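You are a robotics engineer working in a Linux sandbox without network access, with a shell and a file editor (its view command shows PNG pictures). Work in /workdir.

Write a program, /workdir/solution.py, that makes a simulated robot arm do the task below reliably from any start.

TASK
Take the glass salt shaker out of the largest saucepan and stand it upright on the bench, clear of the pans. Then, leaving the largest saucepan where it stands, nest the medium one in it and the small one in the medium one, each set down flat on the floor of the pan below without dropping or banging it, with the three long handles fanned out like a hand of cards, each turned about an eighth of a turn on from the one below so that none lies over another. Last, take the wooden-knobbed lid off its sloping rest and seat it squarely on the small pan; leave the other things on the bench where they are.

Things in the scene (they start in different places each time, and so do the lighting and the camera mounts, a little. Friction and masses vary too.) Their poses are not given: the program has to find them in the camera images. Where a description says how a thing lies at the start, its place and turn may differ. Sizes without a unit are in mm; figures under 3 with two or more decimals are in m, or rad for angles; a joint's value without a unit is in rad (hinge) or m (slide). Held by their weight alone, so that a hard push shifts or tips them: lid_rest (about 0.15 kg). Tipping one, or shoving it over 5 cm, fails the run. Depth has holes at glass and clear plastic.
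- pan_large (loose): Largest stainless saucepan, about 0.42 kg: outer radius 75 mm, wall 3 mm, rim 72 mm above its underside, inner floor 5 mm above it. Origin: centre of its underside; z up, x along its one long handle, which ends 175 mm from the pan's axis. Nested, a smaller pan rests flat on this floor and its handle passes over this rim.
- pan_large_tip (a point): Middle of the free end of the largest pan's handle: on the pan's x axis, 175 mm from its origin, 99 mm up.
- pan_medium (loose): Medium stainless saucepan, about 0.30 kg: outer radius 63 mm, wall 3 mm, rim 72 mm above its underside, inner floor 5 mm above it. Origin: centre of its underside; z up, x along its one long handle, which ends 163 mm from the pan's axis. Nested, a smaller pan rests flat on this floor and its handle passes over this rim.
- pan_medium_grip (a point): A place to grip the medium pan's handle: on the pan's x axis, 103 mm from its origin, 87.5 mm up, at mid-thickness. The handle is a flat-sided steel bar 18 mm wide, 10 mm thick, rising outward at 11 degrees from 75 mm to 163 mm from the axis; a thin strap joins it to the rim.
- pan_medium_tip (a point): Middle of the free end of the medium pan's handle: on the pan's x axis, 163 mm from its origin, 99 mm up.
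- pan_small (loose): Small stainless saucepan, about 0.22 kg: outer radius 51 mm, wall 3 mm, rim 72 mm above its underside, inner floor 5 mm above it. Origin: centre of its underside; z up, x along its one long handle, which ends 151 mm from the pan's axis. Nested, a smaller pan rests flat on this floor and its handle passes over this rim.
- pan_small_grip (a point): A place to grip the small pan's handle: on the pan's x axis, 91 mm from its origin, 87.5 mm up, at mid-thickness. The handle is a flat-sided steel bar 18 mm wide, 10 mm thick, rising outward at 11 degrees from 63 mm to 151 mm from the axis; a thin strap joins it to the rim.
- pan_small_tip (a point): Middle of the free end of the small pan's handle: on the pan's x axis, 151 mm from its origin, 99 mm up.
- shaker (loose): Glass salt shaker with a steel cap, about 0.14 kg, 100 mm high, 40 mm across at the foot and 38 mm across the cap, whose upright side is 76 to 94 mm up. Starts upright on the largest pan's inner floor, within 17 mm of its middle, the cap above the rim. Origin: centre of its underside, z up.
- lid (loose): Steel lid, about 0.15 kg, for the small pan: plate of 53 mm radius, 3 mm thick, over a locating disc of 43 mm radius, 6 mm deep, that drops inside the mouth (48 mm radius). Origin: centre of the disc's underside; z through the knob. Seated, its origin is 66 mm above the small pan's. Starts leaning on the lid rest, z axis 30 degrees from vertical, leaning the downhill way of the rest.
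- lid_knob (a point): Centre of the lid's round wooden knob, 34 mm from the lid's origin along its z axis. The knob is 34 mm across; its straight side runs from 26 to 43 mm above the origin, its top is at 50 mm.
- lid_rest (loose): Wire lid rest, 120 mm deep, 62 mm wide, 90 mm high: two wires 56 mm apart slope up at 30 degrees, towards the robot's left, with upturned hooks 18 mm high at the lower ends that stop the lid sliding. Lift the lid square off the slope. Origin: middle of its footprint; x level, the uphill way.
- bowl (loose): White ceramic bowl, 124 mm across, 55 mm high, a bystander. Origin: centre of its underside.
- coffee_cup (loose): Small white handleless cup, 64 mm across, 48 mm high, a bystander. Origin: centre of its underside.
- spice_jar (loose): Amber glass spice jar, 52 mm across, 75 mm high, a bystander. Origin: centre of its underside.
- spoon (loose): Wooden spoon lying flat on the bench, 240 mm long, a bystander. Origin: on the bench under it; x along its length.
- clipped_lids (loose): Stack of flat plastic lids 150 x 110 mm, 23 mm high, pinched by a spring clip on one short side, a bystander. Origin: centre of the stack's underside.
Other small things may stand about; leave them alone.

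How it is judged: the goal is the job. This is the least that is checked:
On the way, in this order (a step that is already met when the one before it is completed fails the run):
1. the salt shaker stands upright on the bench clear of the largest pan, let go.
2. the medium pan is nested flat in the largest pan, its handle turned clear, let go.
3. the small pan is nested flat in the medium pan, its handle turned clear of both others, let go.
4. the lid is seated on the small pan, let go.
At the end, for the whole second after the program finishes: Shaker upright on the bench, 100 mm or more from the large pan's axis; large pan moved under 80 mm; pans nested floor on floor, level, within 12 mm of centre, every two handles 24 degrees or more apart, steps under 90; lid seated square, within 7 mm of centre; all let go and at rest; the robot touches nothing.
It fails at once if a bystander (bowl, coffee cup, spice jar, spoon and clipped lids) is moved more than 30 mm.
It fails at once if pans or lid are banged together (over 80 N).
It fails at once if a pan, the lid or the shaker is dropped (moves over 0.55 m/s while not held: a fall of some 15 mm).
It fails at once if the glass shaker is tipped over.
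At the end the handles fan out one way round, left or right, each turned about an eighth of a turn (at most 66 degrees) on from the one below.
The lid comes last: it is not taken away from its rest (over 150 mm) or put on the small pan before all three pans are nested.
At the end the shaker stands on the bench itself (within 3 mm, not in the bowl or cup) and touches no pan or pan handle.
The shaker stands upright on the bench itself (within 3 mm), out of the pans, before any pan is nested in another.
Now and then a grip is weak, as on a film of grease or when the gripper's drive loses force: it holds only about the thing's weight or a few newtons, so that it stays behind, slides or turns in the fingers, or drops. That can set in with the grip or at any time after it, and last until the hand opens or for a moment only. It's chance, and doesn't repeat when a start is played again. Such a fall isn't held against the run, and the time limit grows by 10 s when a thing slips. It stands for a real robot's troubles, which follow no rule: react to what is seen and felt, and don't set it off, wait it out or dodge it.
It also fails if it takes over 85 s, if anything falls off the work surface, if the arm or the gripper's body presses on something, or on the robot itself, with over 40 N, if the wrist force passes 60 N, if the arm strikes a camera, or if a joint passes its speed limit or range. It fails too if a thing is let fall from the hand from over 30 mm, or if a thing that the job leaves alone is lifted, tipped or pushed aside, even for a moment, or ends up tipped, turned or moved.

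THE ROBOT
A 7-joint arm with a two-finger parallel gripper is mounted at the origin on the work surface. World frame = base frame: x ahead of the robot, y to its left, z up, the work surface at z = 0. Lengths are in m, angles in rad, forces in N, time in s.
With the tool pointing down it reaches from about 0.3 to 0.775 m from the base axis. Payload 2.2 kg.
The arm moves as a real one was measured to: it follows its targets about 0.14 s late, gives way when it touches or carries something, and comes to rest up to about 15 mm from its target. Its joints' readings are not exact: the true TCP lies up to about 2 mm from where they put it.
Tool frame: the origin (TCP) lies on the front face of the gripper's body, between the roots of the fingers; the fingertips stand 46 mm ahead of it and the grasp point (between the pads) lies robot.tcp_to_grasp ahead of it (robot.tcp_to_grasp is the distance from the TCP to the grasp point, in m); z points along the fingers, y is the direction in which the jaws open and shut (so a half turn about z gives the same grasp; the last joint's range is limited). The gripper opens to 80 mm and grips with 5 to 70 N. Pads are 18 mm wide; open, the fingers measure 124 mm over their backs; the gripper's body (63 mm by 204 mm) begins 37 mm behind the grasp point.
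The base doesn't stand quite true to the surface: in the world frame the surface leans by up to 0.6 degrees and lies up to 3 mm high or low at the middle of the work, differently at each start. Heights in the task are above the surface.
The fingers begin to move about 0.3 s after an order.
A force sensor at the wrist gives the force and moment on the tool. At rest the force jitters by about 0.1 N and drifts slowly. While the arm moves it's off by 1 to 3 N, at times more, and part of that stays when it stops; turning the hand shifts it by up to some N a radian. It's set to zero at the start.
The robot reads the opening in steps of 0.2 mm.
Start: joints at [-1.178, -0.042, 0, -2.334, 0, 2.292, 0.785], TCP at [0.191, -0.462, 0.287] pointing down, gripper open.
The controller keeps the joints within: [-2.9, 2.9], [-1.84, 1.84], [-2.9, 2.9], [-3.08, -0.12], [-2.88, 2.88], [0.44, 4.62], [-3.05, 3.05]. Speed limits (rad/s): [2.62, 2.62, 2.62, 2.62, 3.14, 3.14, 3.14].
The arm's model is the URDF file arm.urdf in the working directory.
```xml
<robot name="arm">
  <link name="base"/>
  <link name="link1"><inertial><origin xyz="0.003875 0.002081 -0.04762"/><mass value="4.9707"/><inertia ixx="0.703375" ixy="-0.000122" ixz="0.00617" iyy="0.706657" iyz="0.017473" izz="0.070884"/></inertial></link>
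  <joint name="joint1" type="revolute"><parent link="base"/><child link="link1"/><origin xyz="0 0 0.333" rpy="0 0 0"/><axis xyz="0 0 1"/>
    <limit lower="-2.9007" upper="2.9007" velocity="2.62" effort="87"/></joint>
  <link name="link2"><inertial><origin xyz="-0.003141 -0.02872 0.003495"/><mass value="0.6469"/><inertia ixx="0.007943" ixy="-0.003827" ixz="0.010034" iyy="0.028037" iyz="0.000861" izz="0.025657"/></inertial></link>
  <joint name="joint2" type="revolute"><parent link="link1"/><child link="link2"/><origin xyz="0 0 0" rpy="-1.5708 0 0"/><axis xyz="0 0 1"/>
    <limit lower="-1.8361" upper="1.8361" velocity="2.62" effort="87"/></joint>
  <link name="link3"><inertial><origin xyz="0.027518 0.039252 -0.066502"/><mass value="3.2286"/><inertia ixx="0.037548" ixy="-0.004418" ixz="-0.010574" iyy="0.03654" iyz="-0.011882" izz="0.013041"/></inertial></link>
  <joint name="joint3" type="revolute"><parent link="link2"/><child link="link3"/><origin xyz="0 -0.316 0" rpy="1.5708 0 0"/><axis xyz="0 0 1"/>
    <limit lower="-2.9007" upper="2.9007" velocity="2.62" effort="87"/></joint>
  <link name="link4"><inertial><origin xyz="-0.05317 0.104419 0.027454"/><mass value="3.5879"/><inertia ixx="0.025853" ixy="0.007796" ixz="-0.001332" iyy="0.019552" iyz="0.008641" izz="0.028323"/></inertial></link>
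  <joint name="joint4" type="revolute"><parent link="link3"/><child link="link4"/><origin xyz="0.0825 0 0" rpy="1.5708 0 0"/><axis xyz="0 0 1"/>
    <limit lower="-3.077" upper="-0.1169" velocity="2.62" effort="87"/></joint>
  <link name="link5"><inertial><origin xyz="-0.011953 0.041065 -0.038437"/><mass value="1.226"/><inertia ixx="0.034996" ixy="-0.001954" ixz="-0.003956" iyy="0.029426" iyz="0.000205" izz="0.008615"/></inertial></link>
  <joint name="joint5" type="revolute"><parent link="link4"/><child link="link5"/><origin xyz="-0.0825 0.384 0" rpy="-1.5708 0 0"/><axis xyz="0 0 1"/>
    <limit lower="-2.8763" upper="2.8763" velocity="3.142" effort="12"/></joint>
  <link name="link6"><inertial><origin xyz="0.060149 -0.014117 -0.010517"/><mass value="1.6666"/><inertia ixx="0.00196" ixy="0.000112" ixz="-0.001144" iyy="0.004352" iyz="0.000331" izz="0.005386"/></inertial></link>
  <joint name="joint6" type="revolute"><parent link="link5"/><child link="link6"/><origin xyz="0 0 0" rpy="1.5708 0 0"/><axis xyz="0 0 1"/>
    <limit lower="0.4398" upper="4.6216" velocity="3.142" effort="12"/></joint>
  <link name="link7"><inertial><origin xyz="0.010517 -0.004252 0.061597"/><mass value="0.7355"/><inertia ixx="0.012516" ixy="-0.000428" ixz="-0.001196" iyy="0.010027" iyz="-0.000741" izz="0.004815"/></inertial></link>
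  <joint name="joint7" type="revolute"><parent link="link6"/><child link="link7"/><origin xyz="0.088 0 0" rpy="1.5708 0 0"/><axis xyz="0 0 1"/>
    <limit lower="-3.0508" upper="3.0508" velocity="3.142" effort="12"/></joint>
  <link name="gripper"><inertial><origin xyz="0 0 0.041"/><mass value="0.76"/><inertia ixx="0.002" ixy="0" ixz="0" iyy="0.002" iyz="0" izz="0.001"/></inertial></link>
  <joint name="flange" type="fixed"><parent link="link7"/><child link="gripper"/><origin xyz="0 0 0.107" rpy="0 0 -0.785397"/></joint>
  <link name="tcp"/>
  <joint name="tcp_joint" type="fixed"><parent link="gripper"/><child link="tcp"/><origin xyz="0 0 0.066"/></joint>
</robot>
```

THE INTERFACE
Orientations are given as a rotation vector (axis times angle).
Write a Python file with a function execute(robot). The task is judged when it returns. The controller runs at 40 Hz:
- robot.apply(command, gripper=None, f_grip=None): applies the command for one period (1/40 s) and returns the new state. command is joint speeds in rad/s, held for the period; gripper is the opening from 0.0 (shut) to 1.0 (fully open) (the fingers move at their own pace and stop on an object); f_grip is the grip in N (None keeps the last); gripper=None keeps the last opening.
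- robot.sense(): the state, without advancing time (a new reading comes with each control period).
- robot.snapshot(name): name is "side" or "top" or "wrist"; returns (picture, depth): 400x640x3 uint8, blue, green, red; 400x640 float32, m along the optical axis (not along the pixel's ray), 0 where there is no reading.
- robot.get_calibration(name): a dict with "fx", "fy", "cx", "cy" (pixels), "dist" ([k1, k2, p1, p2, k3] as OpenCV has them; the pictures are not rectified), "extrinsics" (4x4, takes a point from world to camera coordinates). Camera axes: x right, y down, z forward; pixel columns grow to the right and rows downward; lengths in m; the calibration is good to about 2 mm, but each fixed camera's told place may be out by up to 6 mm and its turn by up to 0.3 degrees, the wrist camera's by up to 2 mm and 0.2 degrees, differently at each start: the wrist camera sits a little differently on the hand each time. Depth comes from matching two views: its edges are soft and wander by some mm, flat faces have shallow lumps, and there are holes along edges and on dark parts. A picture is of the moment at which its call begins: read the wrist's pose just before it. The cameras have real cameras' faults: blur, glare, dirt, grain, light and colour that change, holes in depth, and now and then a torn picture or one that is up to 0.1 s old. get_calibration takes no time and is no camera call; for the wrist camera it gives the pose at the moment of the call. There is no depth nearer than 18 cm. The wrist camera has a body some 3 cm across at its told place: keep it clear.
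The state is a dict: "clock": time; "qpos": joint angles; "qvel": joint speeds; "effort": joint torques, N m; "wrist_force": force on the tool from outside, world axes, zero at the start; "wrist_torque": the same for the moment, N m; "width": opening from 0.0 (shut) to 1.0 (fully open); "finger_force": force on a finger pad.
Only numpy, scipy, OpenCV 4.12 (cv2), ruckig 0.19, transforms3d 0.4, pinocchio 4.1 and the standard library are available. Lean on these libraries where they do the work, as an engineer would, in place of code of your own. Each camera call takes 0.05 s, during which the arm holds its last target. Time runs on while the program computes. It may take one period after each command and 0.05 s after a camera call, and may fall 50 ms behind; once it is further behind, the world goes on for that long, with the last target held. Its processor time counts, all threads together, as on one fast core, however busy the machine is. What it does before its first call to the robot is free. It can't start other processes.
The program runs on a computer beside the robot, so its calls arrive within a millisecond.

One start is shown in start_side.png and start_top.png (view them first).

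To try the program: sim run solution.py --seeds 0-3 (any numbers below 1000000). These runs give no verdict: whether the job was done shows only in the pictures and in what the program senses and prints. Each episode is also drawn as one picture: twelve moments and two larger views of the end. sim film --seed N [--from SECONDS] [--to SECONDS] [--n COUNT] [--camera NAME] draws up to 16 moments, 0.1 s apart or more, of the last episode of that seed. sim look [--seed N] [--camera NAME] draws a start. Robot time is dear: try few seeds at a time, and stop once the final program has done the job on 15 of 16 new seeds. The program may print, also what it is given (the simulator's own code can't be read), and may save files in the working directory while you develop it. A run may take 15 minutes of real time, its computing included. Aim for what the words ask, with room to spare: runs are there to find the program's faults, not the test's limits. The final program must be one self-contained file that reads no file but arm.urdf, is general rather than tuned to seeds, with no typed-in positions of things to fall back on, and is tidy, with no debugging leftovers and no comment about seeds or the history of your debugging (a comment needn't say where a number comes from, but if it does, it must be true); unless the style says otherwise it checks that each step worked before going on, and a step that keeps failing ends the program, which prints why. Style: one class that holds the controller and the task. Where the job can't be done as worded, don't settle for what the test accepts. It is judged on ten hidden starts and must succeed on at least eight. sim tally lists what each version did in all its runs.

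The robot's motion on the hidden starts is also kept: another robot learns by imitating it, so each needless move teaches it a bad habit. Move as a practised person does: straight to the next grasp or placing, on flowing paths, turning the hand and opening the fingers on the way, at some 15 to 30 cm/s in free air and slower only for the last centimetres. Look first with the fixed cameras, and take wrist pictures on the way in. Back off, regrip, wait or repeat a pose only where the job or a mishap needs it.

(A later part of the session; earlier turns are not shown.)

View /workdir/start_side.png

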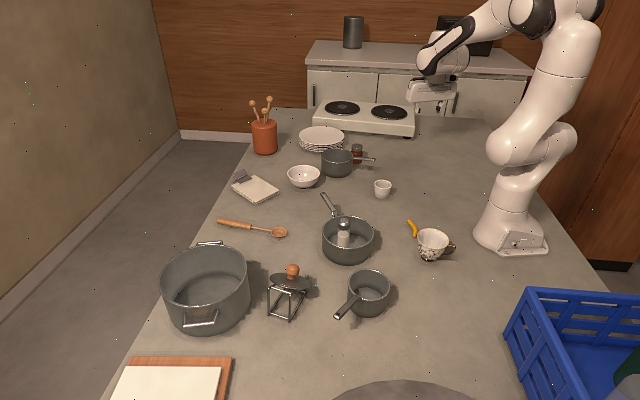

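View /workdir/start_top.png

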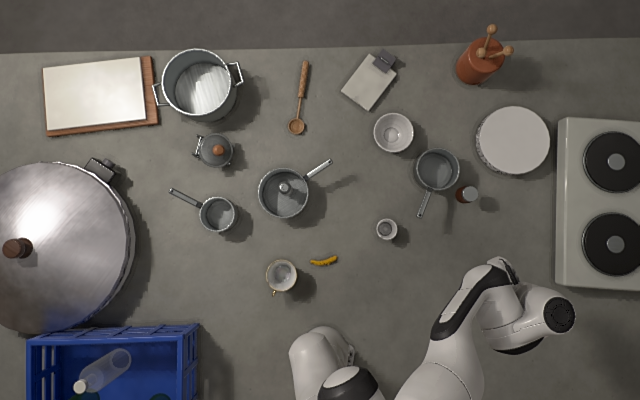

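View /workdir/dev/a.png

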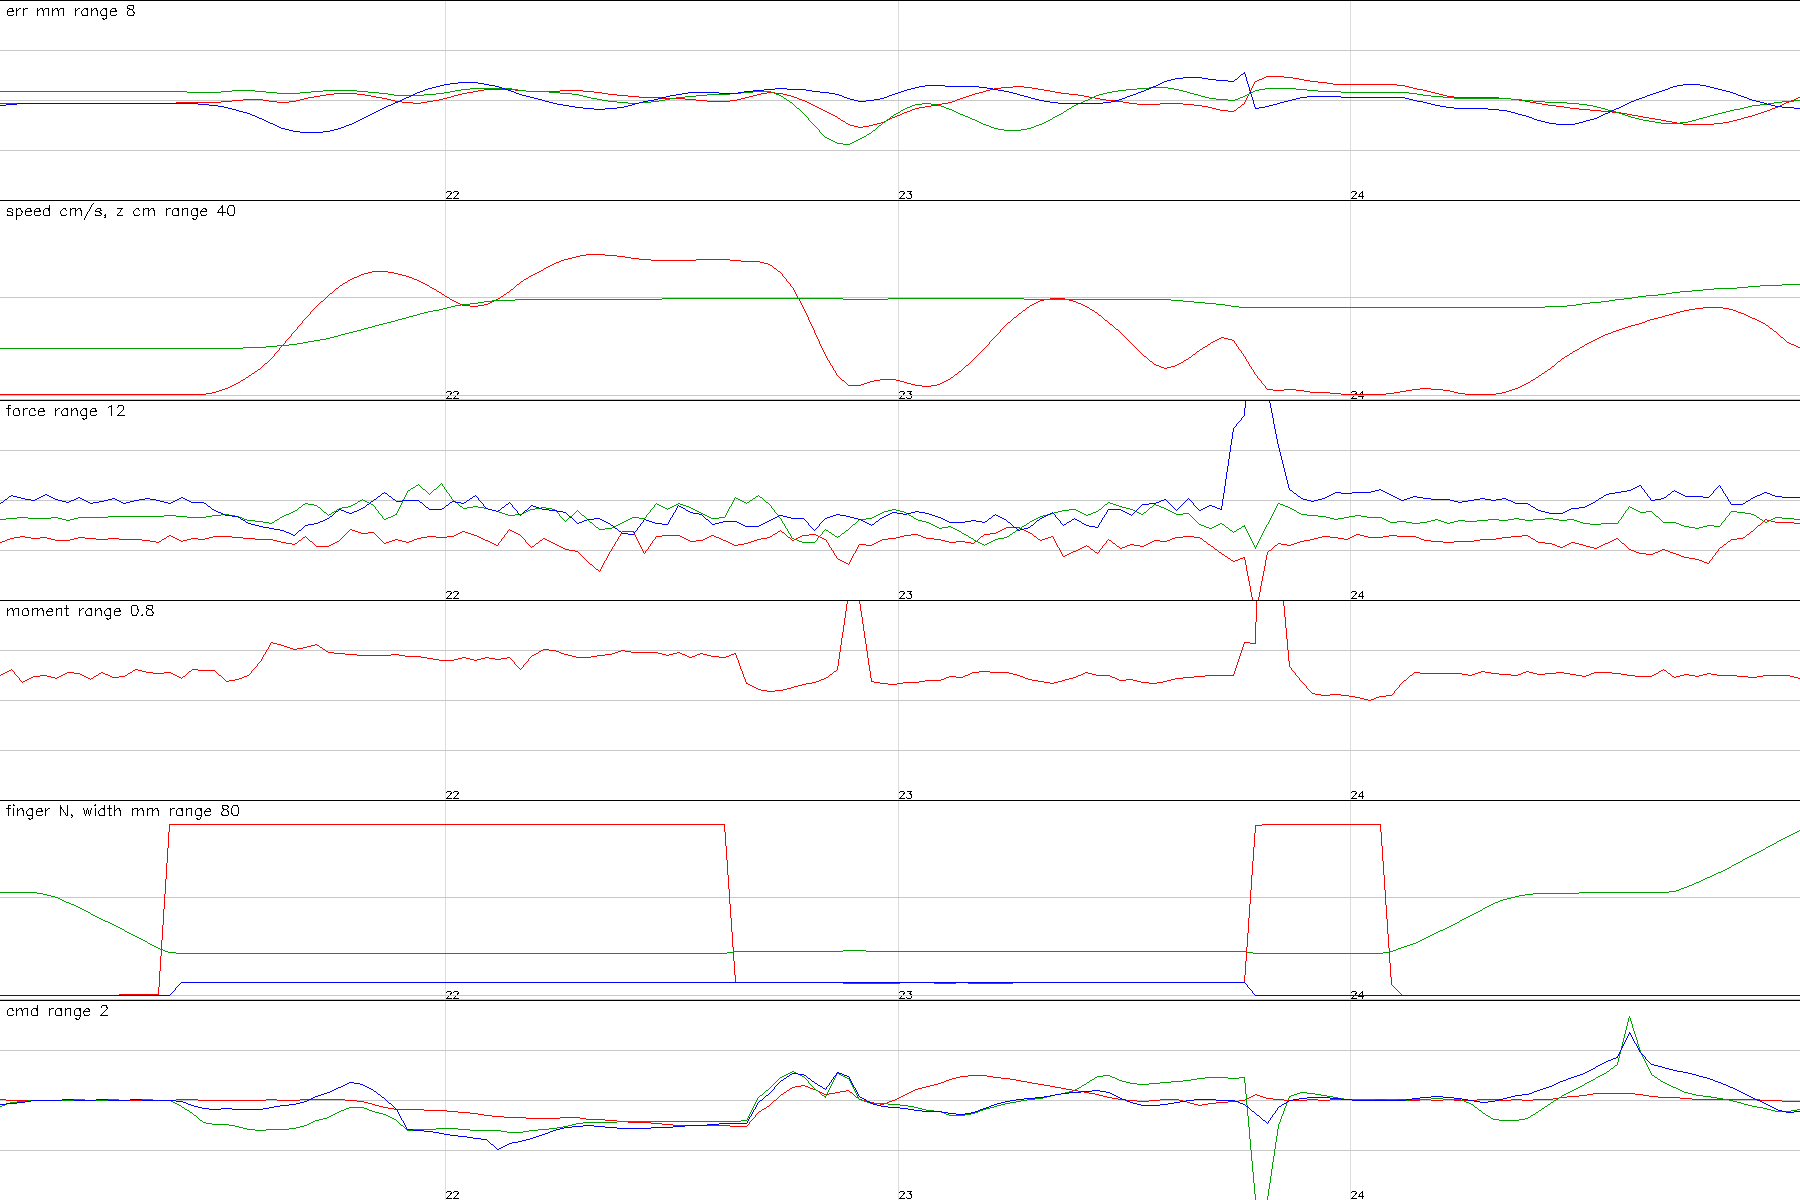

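```bash
cd /workdir; python3 dev/stale.py 5 6 7 8 9 10 11 | awk 'length>75'; for k in 5 6 7 8 11; do grep "fit \['lid" ev/r$k.txt | head -3; done; grep "fit" ev/r11.txt | head -12
```

```text
5 21.82 small pan v [20.2 15.6 21.1] ahead [0.  6.1 0.3] yaw [ 0.   0.5 -0.3]
6 20.68 small pan v [24.4 17.1 16.9] ahead [0.2 6.1 0. ] yaw [ 0.  -0.4 -0.2]
7 22.20 small pan v [20.4 14.9 18.5] ahead [12.4  0.4  0. ] yaw [ 0.  -0.3  0.1]
7 28.65 lid v [20.1 12.1  2.8  0.1] ahead [0.  4.6 1.4 0.2] yaw [ 0. -0.  0. -0.]
8 20.61 medium pan v [20.6 15.7 21.6] ahead [7.4 0.  0. ] yaw [ 0.  -0.7 -0.9]
9 3.32 large pan v [28.  25.3 15.9] ahead [ 0.  10.9  0.7] yaw [ 0.   1.5 -0.1]
10 18.74 medium pan v [22.8 16.4 19.2] ahead [8.7 0.1 0. ] yaw [ 0.  -0.9 -0.6]
10 19.62 small pan v [28.2 26.9 26.4] ahead [0.3 0.  0. ] yaw [ 0.  -1.2 -1.4]
11 2.55 large pan v [27.5 27.2 26.9] ahead [0.2 0.  0. ] yaw [ 0.  -3.9 -3.4]
11 8.25 medium pan v [29.5 25.5 24.9] ahead [ 0.  18.1  0. ] yaw [ 0.   0.1 -0.4]
 22.54- 22.54 fit ['lid'] 11ms (551, ([612. , 274.2,  57.6, -63.3,  27.2,  13.7]))
 22.64- 22.64 fit ['lid'] 19ms (594, ([610.4, 296.2,  55.7, -58.1,  25.7,  16. ]))
 22.74- 22.74 fit ['lid'] 15ms (865, ([612. , 273.9,  57.5, -62.8,  27. ,  13.9]))
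 21.11- 21.11 fit ['lid'] 19ms (861, ([663.1, 254.5,  56.8, -99.2,  29.9,  -4.8]))
 21.21- 21.21 fit ['lid'] 12ms (891, ([662.6, 254.9,  57. , -99.1,  30.1,  -4.8]))
 27.51- 27.51 fit ['lid'] 24ms (969, ([ 573.2,   21.4,   74.6, -110. ,    0.3,   -0.5]))
 22.88- 22.88 fit ['lid'] 14ms (454, ([685.6, 142.6,  55.6, -93. ,  30.5,  -1.6]))
 22.98- 22.98 fit ['lid'] 14ms (629, ([685.4, 142.4,  55.4, -92.7,  30.5,  -1.4]))
 28.70- 28.70 fit ['lid'] 24ms (937, ([ 525.6,  161.9,   75.9, -100. ,    0.1,    0.2]))
 28.93- 28.93 fit ['lid'] 11ms (581, ([ 642.7, -280. ,   53.5,  -83.3,   30.3,    3.6]))
 29.03- 29.03 fit ['lid'] 15ms (611, ([ 642.6, -280.1,   53.5,  -83.6,   30.6,    3.4]))
 34.93- 34.93 fit ['lid'] 21ms (981, ([497.2, -63.7,  73.7, -70. ,   0.8,  -0.5]))
 26.33- 26.33 fit ['lid'] 19ms (819, ([ 631. , -253.8,   56.4,  -75.1,   29. ,    7.7]))
 26.43- 26.43 fit ['lid'] 29ms (831, ([ 631.2, -253.6,   56.6,  -75.1,   29.3,    7.8]))
 33.43- 33.43 fit ['lid'] 14ms (0, ([ 623.1, -265.4,   10.4,  -82.2,   27.8,    3.8]))
  2.25-  2.25 fit ['large pan'] 17ms (0, ([437.4,  49.5,   7.9,  14. ,   0.6,   1.2]))
  2.27-  2.27 fit ['shaker'] 12ms (168, ([447.6,  48.9,   4.5,   0. ,  -0. ,  -0. ]))
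  2.38-  2.38 fit ['large pan'] 21ms (0, ([437.9,  49.2,   6.3,  14. ,   0. ,   0.3]))
  2.40-  2.40 fit ['shaker'] 12ms (171, ([447.2,  48.8,   4.4,   0. ,  -0. ,   0. ]))
  2.50-  2.50 fit ['large pan'] 27ms (0, ([444.4,  66.1,   6.1,  14. ,   0.2,   0.2]))
  2.60-  2.60 fit ['large pan'] 16ms (1543, ([438. ,  49.1,  -0.4,  14. ,   0. ,   0.1]))
  2.70-  2.70 fit ['large pan'] 19ms (1432, ([437.7,  49.1,  -0.2,  10.1,   0.1,   0.2]))
  2.80-  2.80 fit ['large pan'] 17ms (1550, ([437.8,  49. ,  -0.2,  10.6,  -0.1,   0.2]))
  7.90-  7.90 fit ['shaker'] 7ms (109, ([ 623.5, -108.4,   -0.1,   34.4,    0. ,    0. ]))
  8.00-  8.00 fit ['shaker'] 7ms (121, ([ 623.4, -108.7,   -0.1,   34.4,    0. ,   -0. ]))
  8.30-  8.30 fit ['medium pan'] 10ms (1071, ([ 378.9, -349.2,    1.6,  350.4,    0.3,    0.4]))
  8.40-  8.40 fit ['medium pan'] 11ms (1094, ([ 369.6, -364.7,    1.8,  350.5,    0.4,    0.3]))
```

```bash
cd /workdir; PYTHONPATH=dev python3 - <<'E'
from ed import *
# wrist view: drop the bench using the picture's own bench level
rep('''        """The wrist camera's pose, its depth picture and the points in it."""''','''        """The wrist camera's pose, its depth picture and the points in it that aren't bench."""''')
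rep('''        return camera, depth, points @ camera[:3, :3].T + camera[:3, 3]
''','''        points = points @ camera[:3, :3].T + camera[:3, 3]
        heights = self.above_bench(points)
        level = np.median(np.r_[heights[np.abs(heights) < 0.02], 0.0])
        return camera, depth, points[heights > level + 0.003]
''')
rep("        points = points[self.above_bench(points) > 0.003]\n","")
rep('''    def fit(self, thing, pose, view):
        """Refine a thing's pose on a wrist view (point-to-plane ICP).
''','''    def fit(self, thing, pose, view, leeway=0.3):
        """Refine a thing's pose on a wrist view (point-to-plane ICP), its yaw by up to `leeway`.
''')
between("        gap = tree.query(self.to_local(pose, points), distance_upper_bound=0.025)[0]","        sample = sample[::",'''        gap = tree.query(self.to_local(pose, points), distance_upper_bound=0.025)[0]
        own = np.ones(len(points), bool)
        for other in self.things:
            if other is not thing and np.linalg.norm(other.pose[:2] - pose[:2]) < 0.2:
                rival = cKDTree(self.to_world(other.pose, other.points[::2]), balanced_tree=False)
                own &= rival.query(points, distance_upper_bound=0.006)[0] >= gap - 0.002
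        points, sample = points[own], points[own & np.isfinite(gap)]
''')
rep("self.handle_turn(thing, self.to_local(pose, points))","self.handle_turn(thing, self.to_local(pose, points), leeway)")
between("    def handle_turn","    def in_view",'''    def handle_turn(self, pan, points, leeway):
        """How far the handle seen in `points` (in the pan's frame) is turned from the x axis."""
        radius, turn = np.hypot(points[:, 0], points[:, 1]), np.arctan2(points[:, 1], points[:, 0])
        out = radius - pan.radius
        top = self.handle_point(pan.radius, 0)[2] + out * HANDLE_SLOPE + 0.005
        bar = (out > 0.016) & (out < 0.096) & (np.abs(points[:, 2] - top) < 0.003) & (np.abs(turn) < leeway)
        radius, turn = radius[bar], turn[bar]
        # Take the direction that is covered over the greatest length.
        best, length = None, 2
        for trial in np.unique(np.round(turn * 20)) / 20:
            across = self.wrap(turn - trial)
            along = np.abs(across) * radius < 0.006
            covered = len(np.unique(np.round(radius[along] / 0.008)))
            if covered > length:
                best, length = trial + np.median(across[np.abs(across) * radius < 0.024]), covered
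        return 0.0 if best is None else best

''')
rep("fits = [self.fit(thing, thing.pose, view)]","fits = [self.fit(thing, thing.pose, view, np.pi)]")
rep("self.fit(thing, self.fit(thing, pose, view)[1], view))","self.fit(thing, self.fit(thing, pose, view, np.pi)[1], view))")
rep("fits = [self.fit(thing, thing.pose, view, np.pi)]","fits = [self.fit(thing, self.fit(thing, thing.pose, view, np.pi)[1], view)]")
rep("pictures=6","pictures=8")
rep('''                        if np.linalg.norm(thing.pose[4:]) < LEVEL:''','''                        if np.linalg.norm(thing.pose[4:]) < LEVEL:''')
# reach
rep('''        if (np.linalg.norm(self.kinematics(q)[0] - pose[:3]) > 0.001 or q[3] > -0.75
                or np.any(q < self.model.lowerPositionLimit + 0.15)
                or np.any(q > self.model.upperPositionLimit - 0.15)):
            return np.inf
        return max(q[3] + 1.3, 0.0)
''','''        margin = np.min([q - self.model.lowerPositionLimit, self.model.upperPositionLimit - q])
        if np.linalg.norm(self.kinematics(q)[0] - pose[:3]) > 0.001 or q[3] > -0.75 or margin < 0.08:
            return np.inf
        return max(q[3] + 1.3, 0.0) + 3 * max(0.25 - margin, 0.0)
''')
rep("How hard the arm must stretch for a pose","How near a pose takes the arm to its limits")
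rep('''            options = [(0.5 * rank, Hold(point, yaw, 0.0), turns)
                       for (rank, point), yaw in product(enumerate(thing.grips), half_turns)]
''','''            # Leaning over the pan, the hand reaches a handle that lies close to the base.
            options = [(0.5 * rank + 15 * upright, Hold(point, yaw, upright), turns)
                       for (rank, point), yaw, upright
                       in product(enumerate(thing.grips), half_turns, (0.0, 0.35))]
''')
rep('''        free_fan = self.fan is None or (todo[0] is self.medium and self.tries[self.medium] > 0)
        for fan in FANS if free_fan else [self.fan]:''','''        for fan in FANS if self.medium in todo else [self.fan]:''')
rep('''    def carried_outline(self, thing):
        """The hand and the thing in it, in the hand's frame."""
        return np.vstack([self.to_local(self.hand_for(np.zeros(6), self.hold), thing.outline),
''','''    def carried_outline(self, thing, droop=0.0):
        """The hand and the thing in it, swung down by `droop`, in the hand's frame."""
        hold = self.hold._replace(upright=self.hold.upright - droop)
        return np.vstack([self.to_local(self.hand_for(np.zeros(6), hold), thing.outline),
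''')
between("    def watch_grip","    def pick(",'''    def twist_felt(self, pan):
        """The recent moments at the wrist, as shares of that of the pan held out level."""
        twist = -np.cos(self.hold.yaw) * 9.81 * pan.mass * 0.8 * self.hold.point[0]
        return (np.array(self.moments) - self.empty_moment) / twist, twist

    def watch_hold(self):
        if not self.has_hold_of(self.held):
            raise Mishap(self.held, "slipped out of the fingers")

    def watch_grip(self):
        """Raise a Mishap if the thing being carried has left the fingers or is giving way in them."""
        self.watch_hold()
        thing, moved = self.held, self.planned() - self.picked_at
        if self.state["finger_force"] < 0.4 * thing.force and np.linalg.norm(moved[:3]) < 0.03:
            raise Mishap(thing, "was held too weakly")
        # A pan held out by its handle twists the wrist, and that twist goes when it swings down.
        # The sensor's zero wanders as the hand turns, so the zero is followed slowly.
        if thing.has_handle and not thing.pose[4:].any() and moved[2] > 0.018:
            felt, twist = self.twist_felt(thing)
            if felt[-2:].max() < 0.4:
                raise Mishap(thing, "turned in the fingers")
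            self.empty_moment += np.clip(0.2 * (felt[-1] - 1) * twist, -0.015, 0.015)

''')
between("    def lower(","    def let_go",'''    def lower(self, thing, end, watch):
        """Lower the held thing to `end`, or until it is felt to rest. `watch` is called until it
        is over its place: from there on, down is the best way even if the grip weakens."""
        def aloft():
            over = np.linalg.norm((self.planned() - end)[:2]) < 0.004
            self.watch_hold() if over else watch()

        free = np.median(self.lifts)
        self.go(end + 0.005 * UP, CAREFUL)
        self.until(lambda: self.time_left() < 0.2 or self.lifts[-1] - free > PRESS, aloft)
        self.settle(thing, end, min(np.median(list(self.lifts)[-5:]), free + 2))

    def settle(self, thing, end, free):
        """Creep down the last bit, until the wrist's force has risen from `free` by the thing's
        weight and a little more; while it is still too high, press harder."""
        def resting():
            low = self.hand_pose()[2] < end[2] + 0.004
            return self.lifts[-1] - free > (9.81 * thing.mass + 1.5 if low else PRESS - 2)

        self.go(end - 0.010 * UP, CREEP)
        self.until(lambda: not self.legs or resting())
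        self.halt()

''')
rep("        self.opening = min(thing.width + FINGER_ROOM, MAX_OPENING)","        self.opening = thing.width + FINGER_ROOM")
between("    def put_aside","        self.let_go(thing)\n        self.until(lambda: self.gap() > thing.width + 0.010",'''    def droop_of(self, pan):
        """How far a pan has swung down in the fingers, going by the twist that is left."""
        felt = np.clip(np.median(self.twist_felt(pan)[0][-7:]), 0, 1)
        return np.arccos(felt * np.sin(HANGING)) + HANGING - np.pi / 2

    def on_edge(self, pan, end, droop):
        """The hand's pose when a pan that will stand at hand pose `end` is up on its far edge."""
        standing = self.thing_in(end, self.hold)
        edge = np.array([-pan.radius, 0, 0])
        tipped = np.r_[self.to_world(standing, edge), standing[3], self.lean(standing[3], -droop)]
        return np.r_[self.to_world(tipped, self.hold.point - edge), end[3:]]

    def lay_down(self, pan, end):
        """Lower a drooping pan onto its edge, then loosen the grip and let it down on that edge."""
        free = np.median(self.lifts)
        self.go(np.r_[self.destination()[:2], end[2:]], SEEK)
        self.until(lambda: not self.legs or self.lifts[-1] - free > 5, self.watch_hold)
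        self.halt()
        self.grip_force = LOOSE_GRIP
        arc = np.array([self.on_edge(pan, end, droop) for droop in np.linspace(HANGING, 0, 9)])
        touch = np.array([np.interp(-self.rest[2], -arc[:, 2], column) for column in arc.T])
        arc[:, :2] += (self.rest - touch)[:2]
        way = [pose + 0.003 * UP for pose in arc[::2] if pose[2] < self.rest[2] - 0.004]
        self.follow([(pose, SEEK, 0.25) for pose in way], self.watch_hold)
        self.settle(pan, arc[-1], free)

    def put_aside(self, thing):
        """Set down a thing that is badly held: where it came from, or on the nearest bare bench."""
        here, end = self.destination(), self.picked_at
        droop = 0.0
        if thing.has_handle and not thing.pose[4:].any():
            self.until(lambda: False, self.watch_hold, timeout=0.2)  # let the swing die down
            droop = self.droop_of(thing)
        if np.linalg.norm((here - end)[:2]) < 0.03 and not (thing.has_handle and thing.pose[4:].any()):
            path = [(np.r_[end[:2], here[2], end[3:]], CAREFUL, 0.3)]
        else:
            hanging = self.thing_in(here, self.hold._replace(upright=self.hold.upright - droop))
            end = self.free_spot(thing, here[3], self.distances_from(hanging))
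            touch = self.on_edge(thing, end, droop)
            tree, outline = self.obstacles(thing, self.poses()), self.carried_outline(thing, droop)
            for height in max(here[2], touch[2] + 0.025) + np.arange(0, 0.18, 0.015):
                up, over = (np.r_[pose[:2], height, end[3:]] for pose in (here, touch))
                if self.clearance(tree, outline, up, over) > 0.012:
                    break
            path = [(up, CAREFUL, 0.3), (over, CAREFUL, 0.3)]
        self.follow(path, self.watch_hold)
        if thing.has_handle:
            self.lay_down(thing, end)
        else:
            self.lower(thing, end, self.watch_hold)

    def recover(self, thing):
        """After a mishap: empty the hand safely, and find the thing and the pan it goes in."""
        self.brake()
        if self.held:
            try:
                self.watch_hold()
                self.put_aside(thing)
                thing.pose = self.thing_in(self.rest, self.hold)
            except Mishap:
                self.brake()
                if np.linalg.norm((self.rest - self.picked_at)[:2]) > 0.03:
                    below = self.thing_in(self.rest, self.hold)
                    thing.pose = np.r_[below[:2], self.bench @ [*below[:2], 1], below[3], 0, 0]
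''')
rep('''TRAVEL, DESCENT, CAREFUL, CREEP = (0.28, 0.9), (0.22, 0.6), (0.16, 0.5), (0.02, 0.3)''','''TRAVEL, DESCENT, CAREFUL = (0.28, 0.9), (0.22, 0.6), (0.16, 0.5)
SEEK, CREEP = (0.07, 0.5), (0.02, 0.3)''')
rep("SWING = np.radians(35)  # a pan swings down this far before its handle meets the gripper","HANGING = np.radians(55)  # a pan hanging freely from the grip has swung down this far")
rep("MAX_TRIES = 4","LOOSE_GRIP = 10  # N: a pan can turn in the fingers but not leave them\nMAX_TRIES = 4")
save()
r=open('dev/rec.py').read()
r=r.replace("cal,r[0],r[1]))","cal,cv2.imencode('.jpg',r[0])[1] if 0 else None,(r[1]*2e4).clip(0,65535).astype('u2')))").replace("search put_aside","search put_aside lay_down")
open('dev/rec.py','w').write(r)
E
cat > dev/refit.py <<'E'
import sys,time; sys.path.insert(0,'.')
from solution import *
from armsim import Fake
import pickle
np.set_printoptions(precision=1,suppress=True,linewidth=220)
for k in sys.argv[1:]:
    L=pickle.load(open(f'runs/r{k}.pkl','rb')); r=Fake(); c=PanNester(r); c.tick=lambda **k:0; r.apply=lambda *a:0
    tops=[p for p in L['pics'] if p[0]=='top']; r.D['top']=r.D['top2']=tops[0][2:]; c.rays['top']=c.pixel_rays('top',1); c.survey(); N={t.name:t for t in c.things}; T=[]
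    for i,n,p0,(s0,p1) in L['fits']:
        if L['pics'][i][1]['clock']>float(__import__('os').environ.get('T',99)): break
        r.D['wrist']=L['pics'][i][2:]; t=time.time(); v=c.wrist_view(); s,p=c.fit(N[n],p0,v); T.append(time.time()-t)
        d=(p-p1)*[1e3,1e3,1e3,57,57,57]
        if abs(d).max()>1.5 or not s: print(k,round(L['pics'][i][1]['clock'],2),n,s0,s,d)
        if s: N[n].pose=p
    print(k,'ms',np.mean(T)*1e3,np.max(T)*1e3)
E
OMP_NUM_THREADS=1 python3 dev/refit.py 5 6 7 8; T=11 python3 dev/refit.py 9 11
cat > dev/t6.py <<'E'
import sys,time; sys.path.insert(0,'.')
from solution import *
from armsim import Fake
from util import col
r=Fake(8); r.apply=lambda *a:0; c=PanNester(r); c.survey(); H=c.height_map(c.top_view()[0]); print(c.medium.pose)
cv2.imwrite('dev/a.png',cv2.resize(col(np.nan_to_num(H),~np.isnan(H))[::-1,::-1],None,fx=4,fy=4,interpolation=0))
E
python3 dev/t6.py
```

View /workdir/dev/a.png

```text
5 2.62 large pan 1060 1105 [-0.3 -0.  -1.5  0.  -0.1  0.3]
5 ms 25.34273862838745 38.5897159576416
6 ms 11.029195785522461 14.370918273925781
7 8.12 shaker 0 0 [-0.2  0.5 16.1  0.   0.   0. ]
7 ms 13.348384336991742 28.392553329467773
8 ms 17.108993530273438 30.177593231201172
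9 8.7 medium pan 572 1512 [  0.1  -0.   -0.  119.9   0.   -0.1]
9 8.8 medium pan 526 1224 [  0.1  -0.1   0.1 119.5  -0.2  -0.1]
9 ms 11.15732192993164 15.137910842895508
11 2.2 large pan 0 822 [ 0.3 -0.1 -8.2 -0.  -0.2 -0.6]
11 2.33 large pan 0 1122 [-0.2  0.  -6.5 -0.   0.   0.1]
11 2.45 large pan 0 1280 [-0.1 -0.1 -7.  -0.  -0.1  0.1]
11 ms 11.07943975008451 14.719724655151367
[ 0.38       -0.356       0.00725057  6.0737458   0.          0.        ]
```

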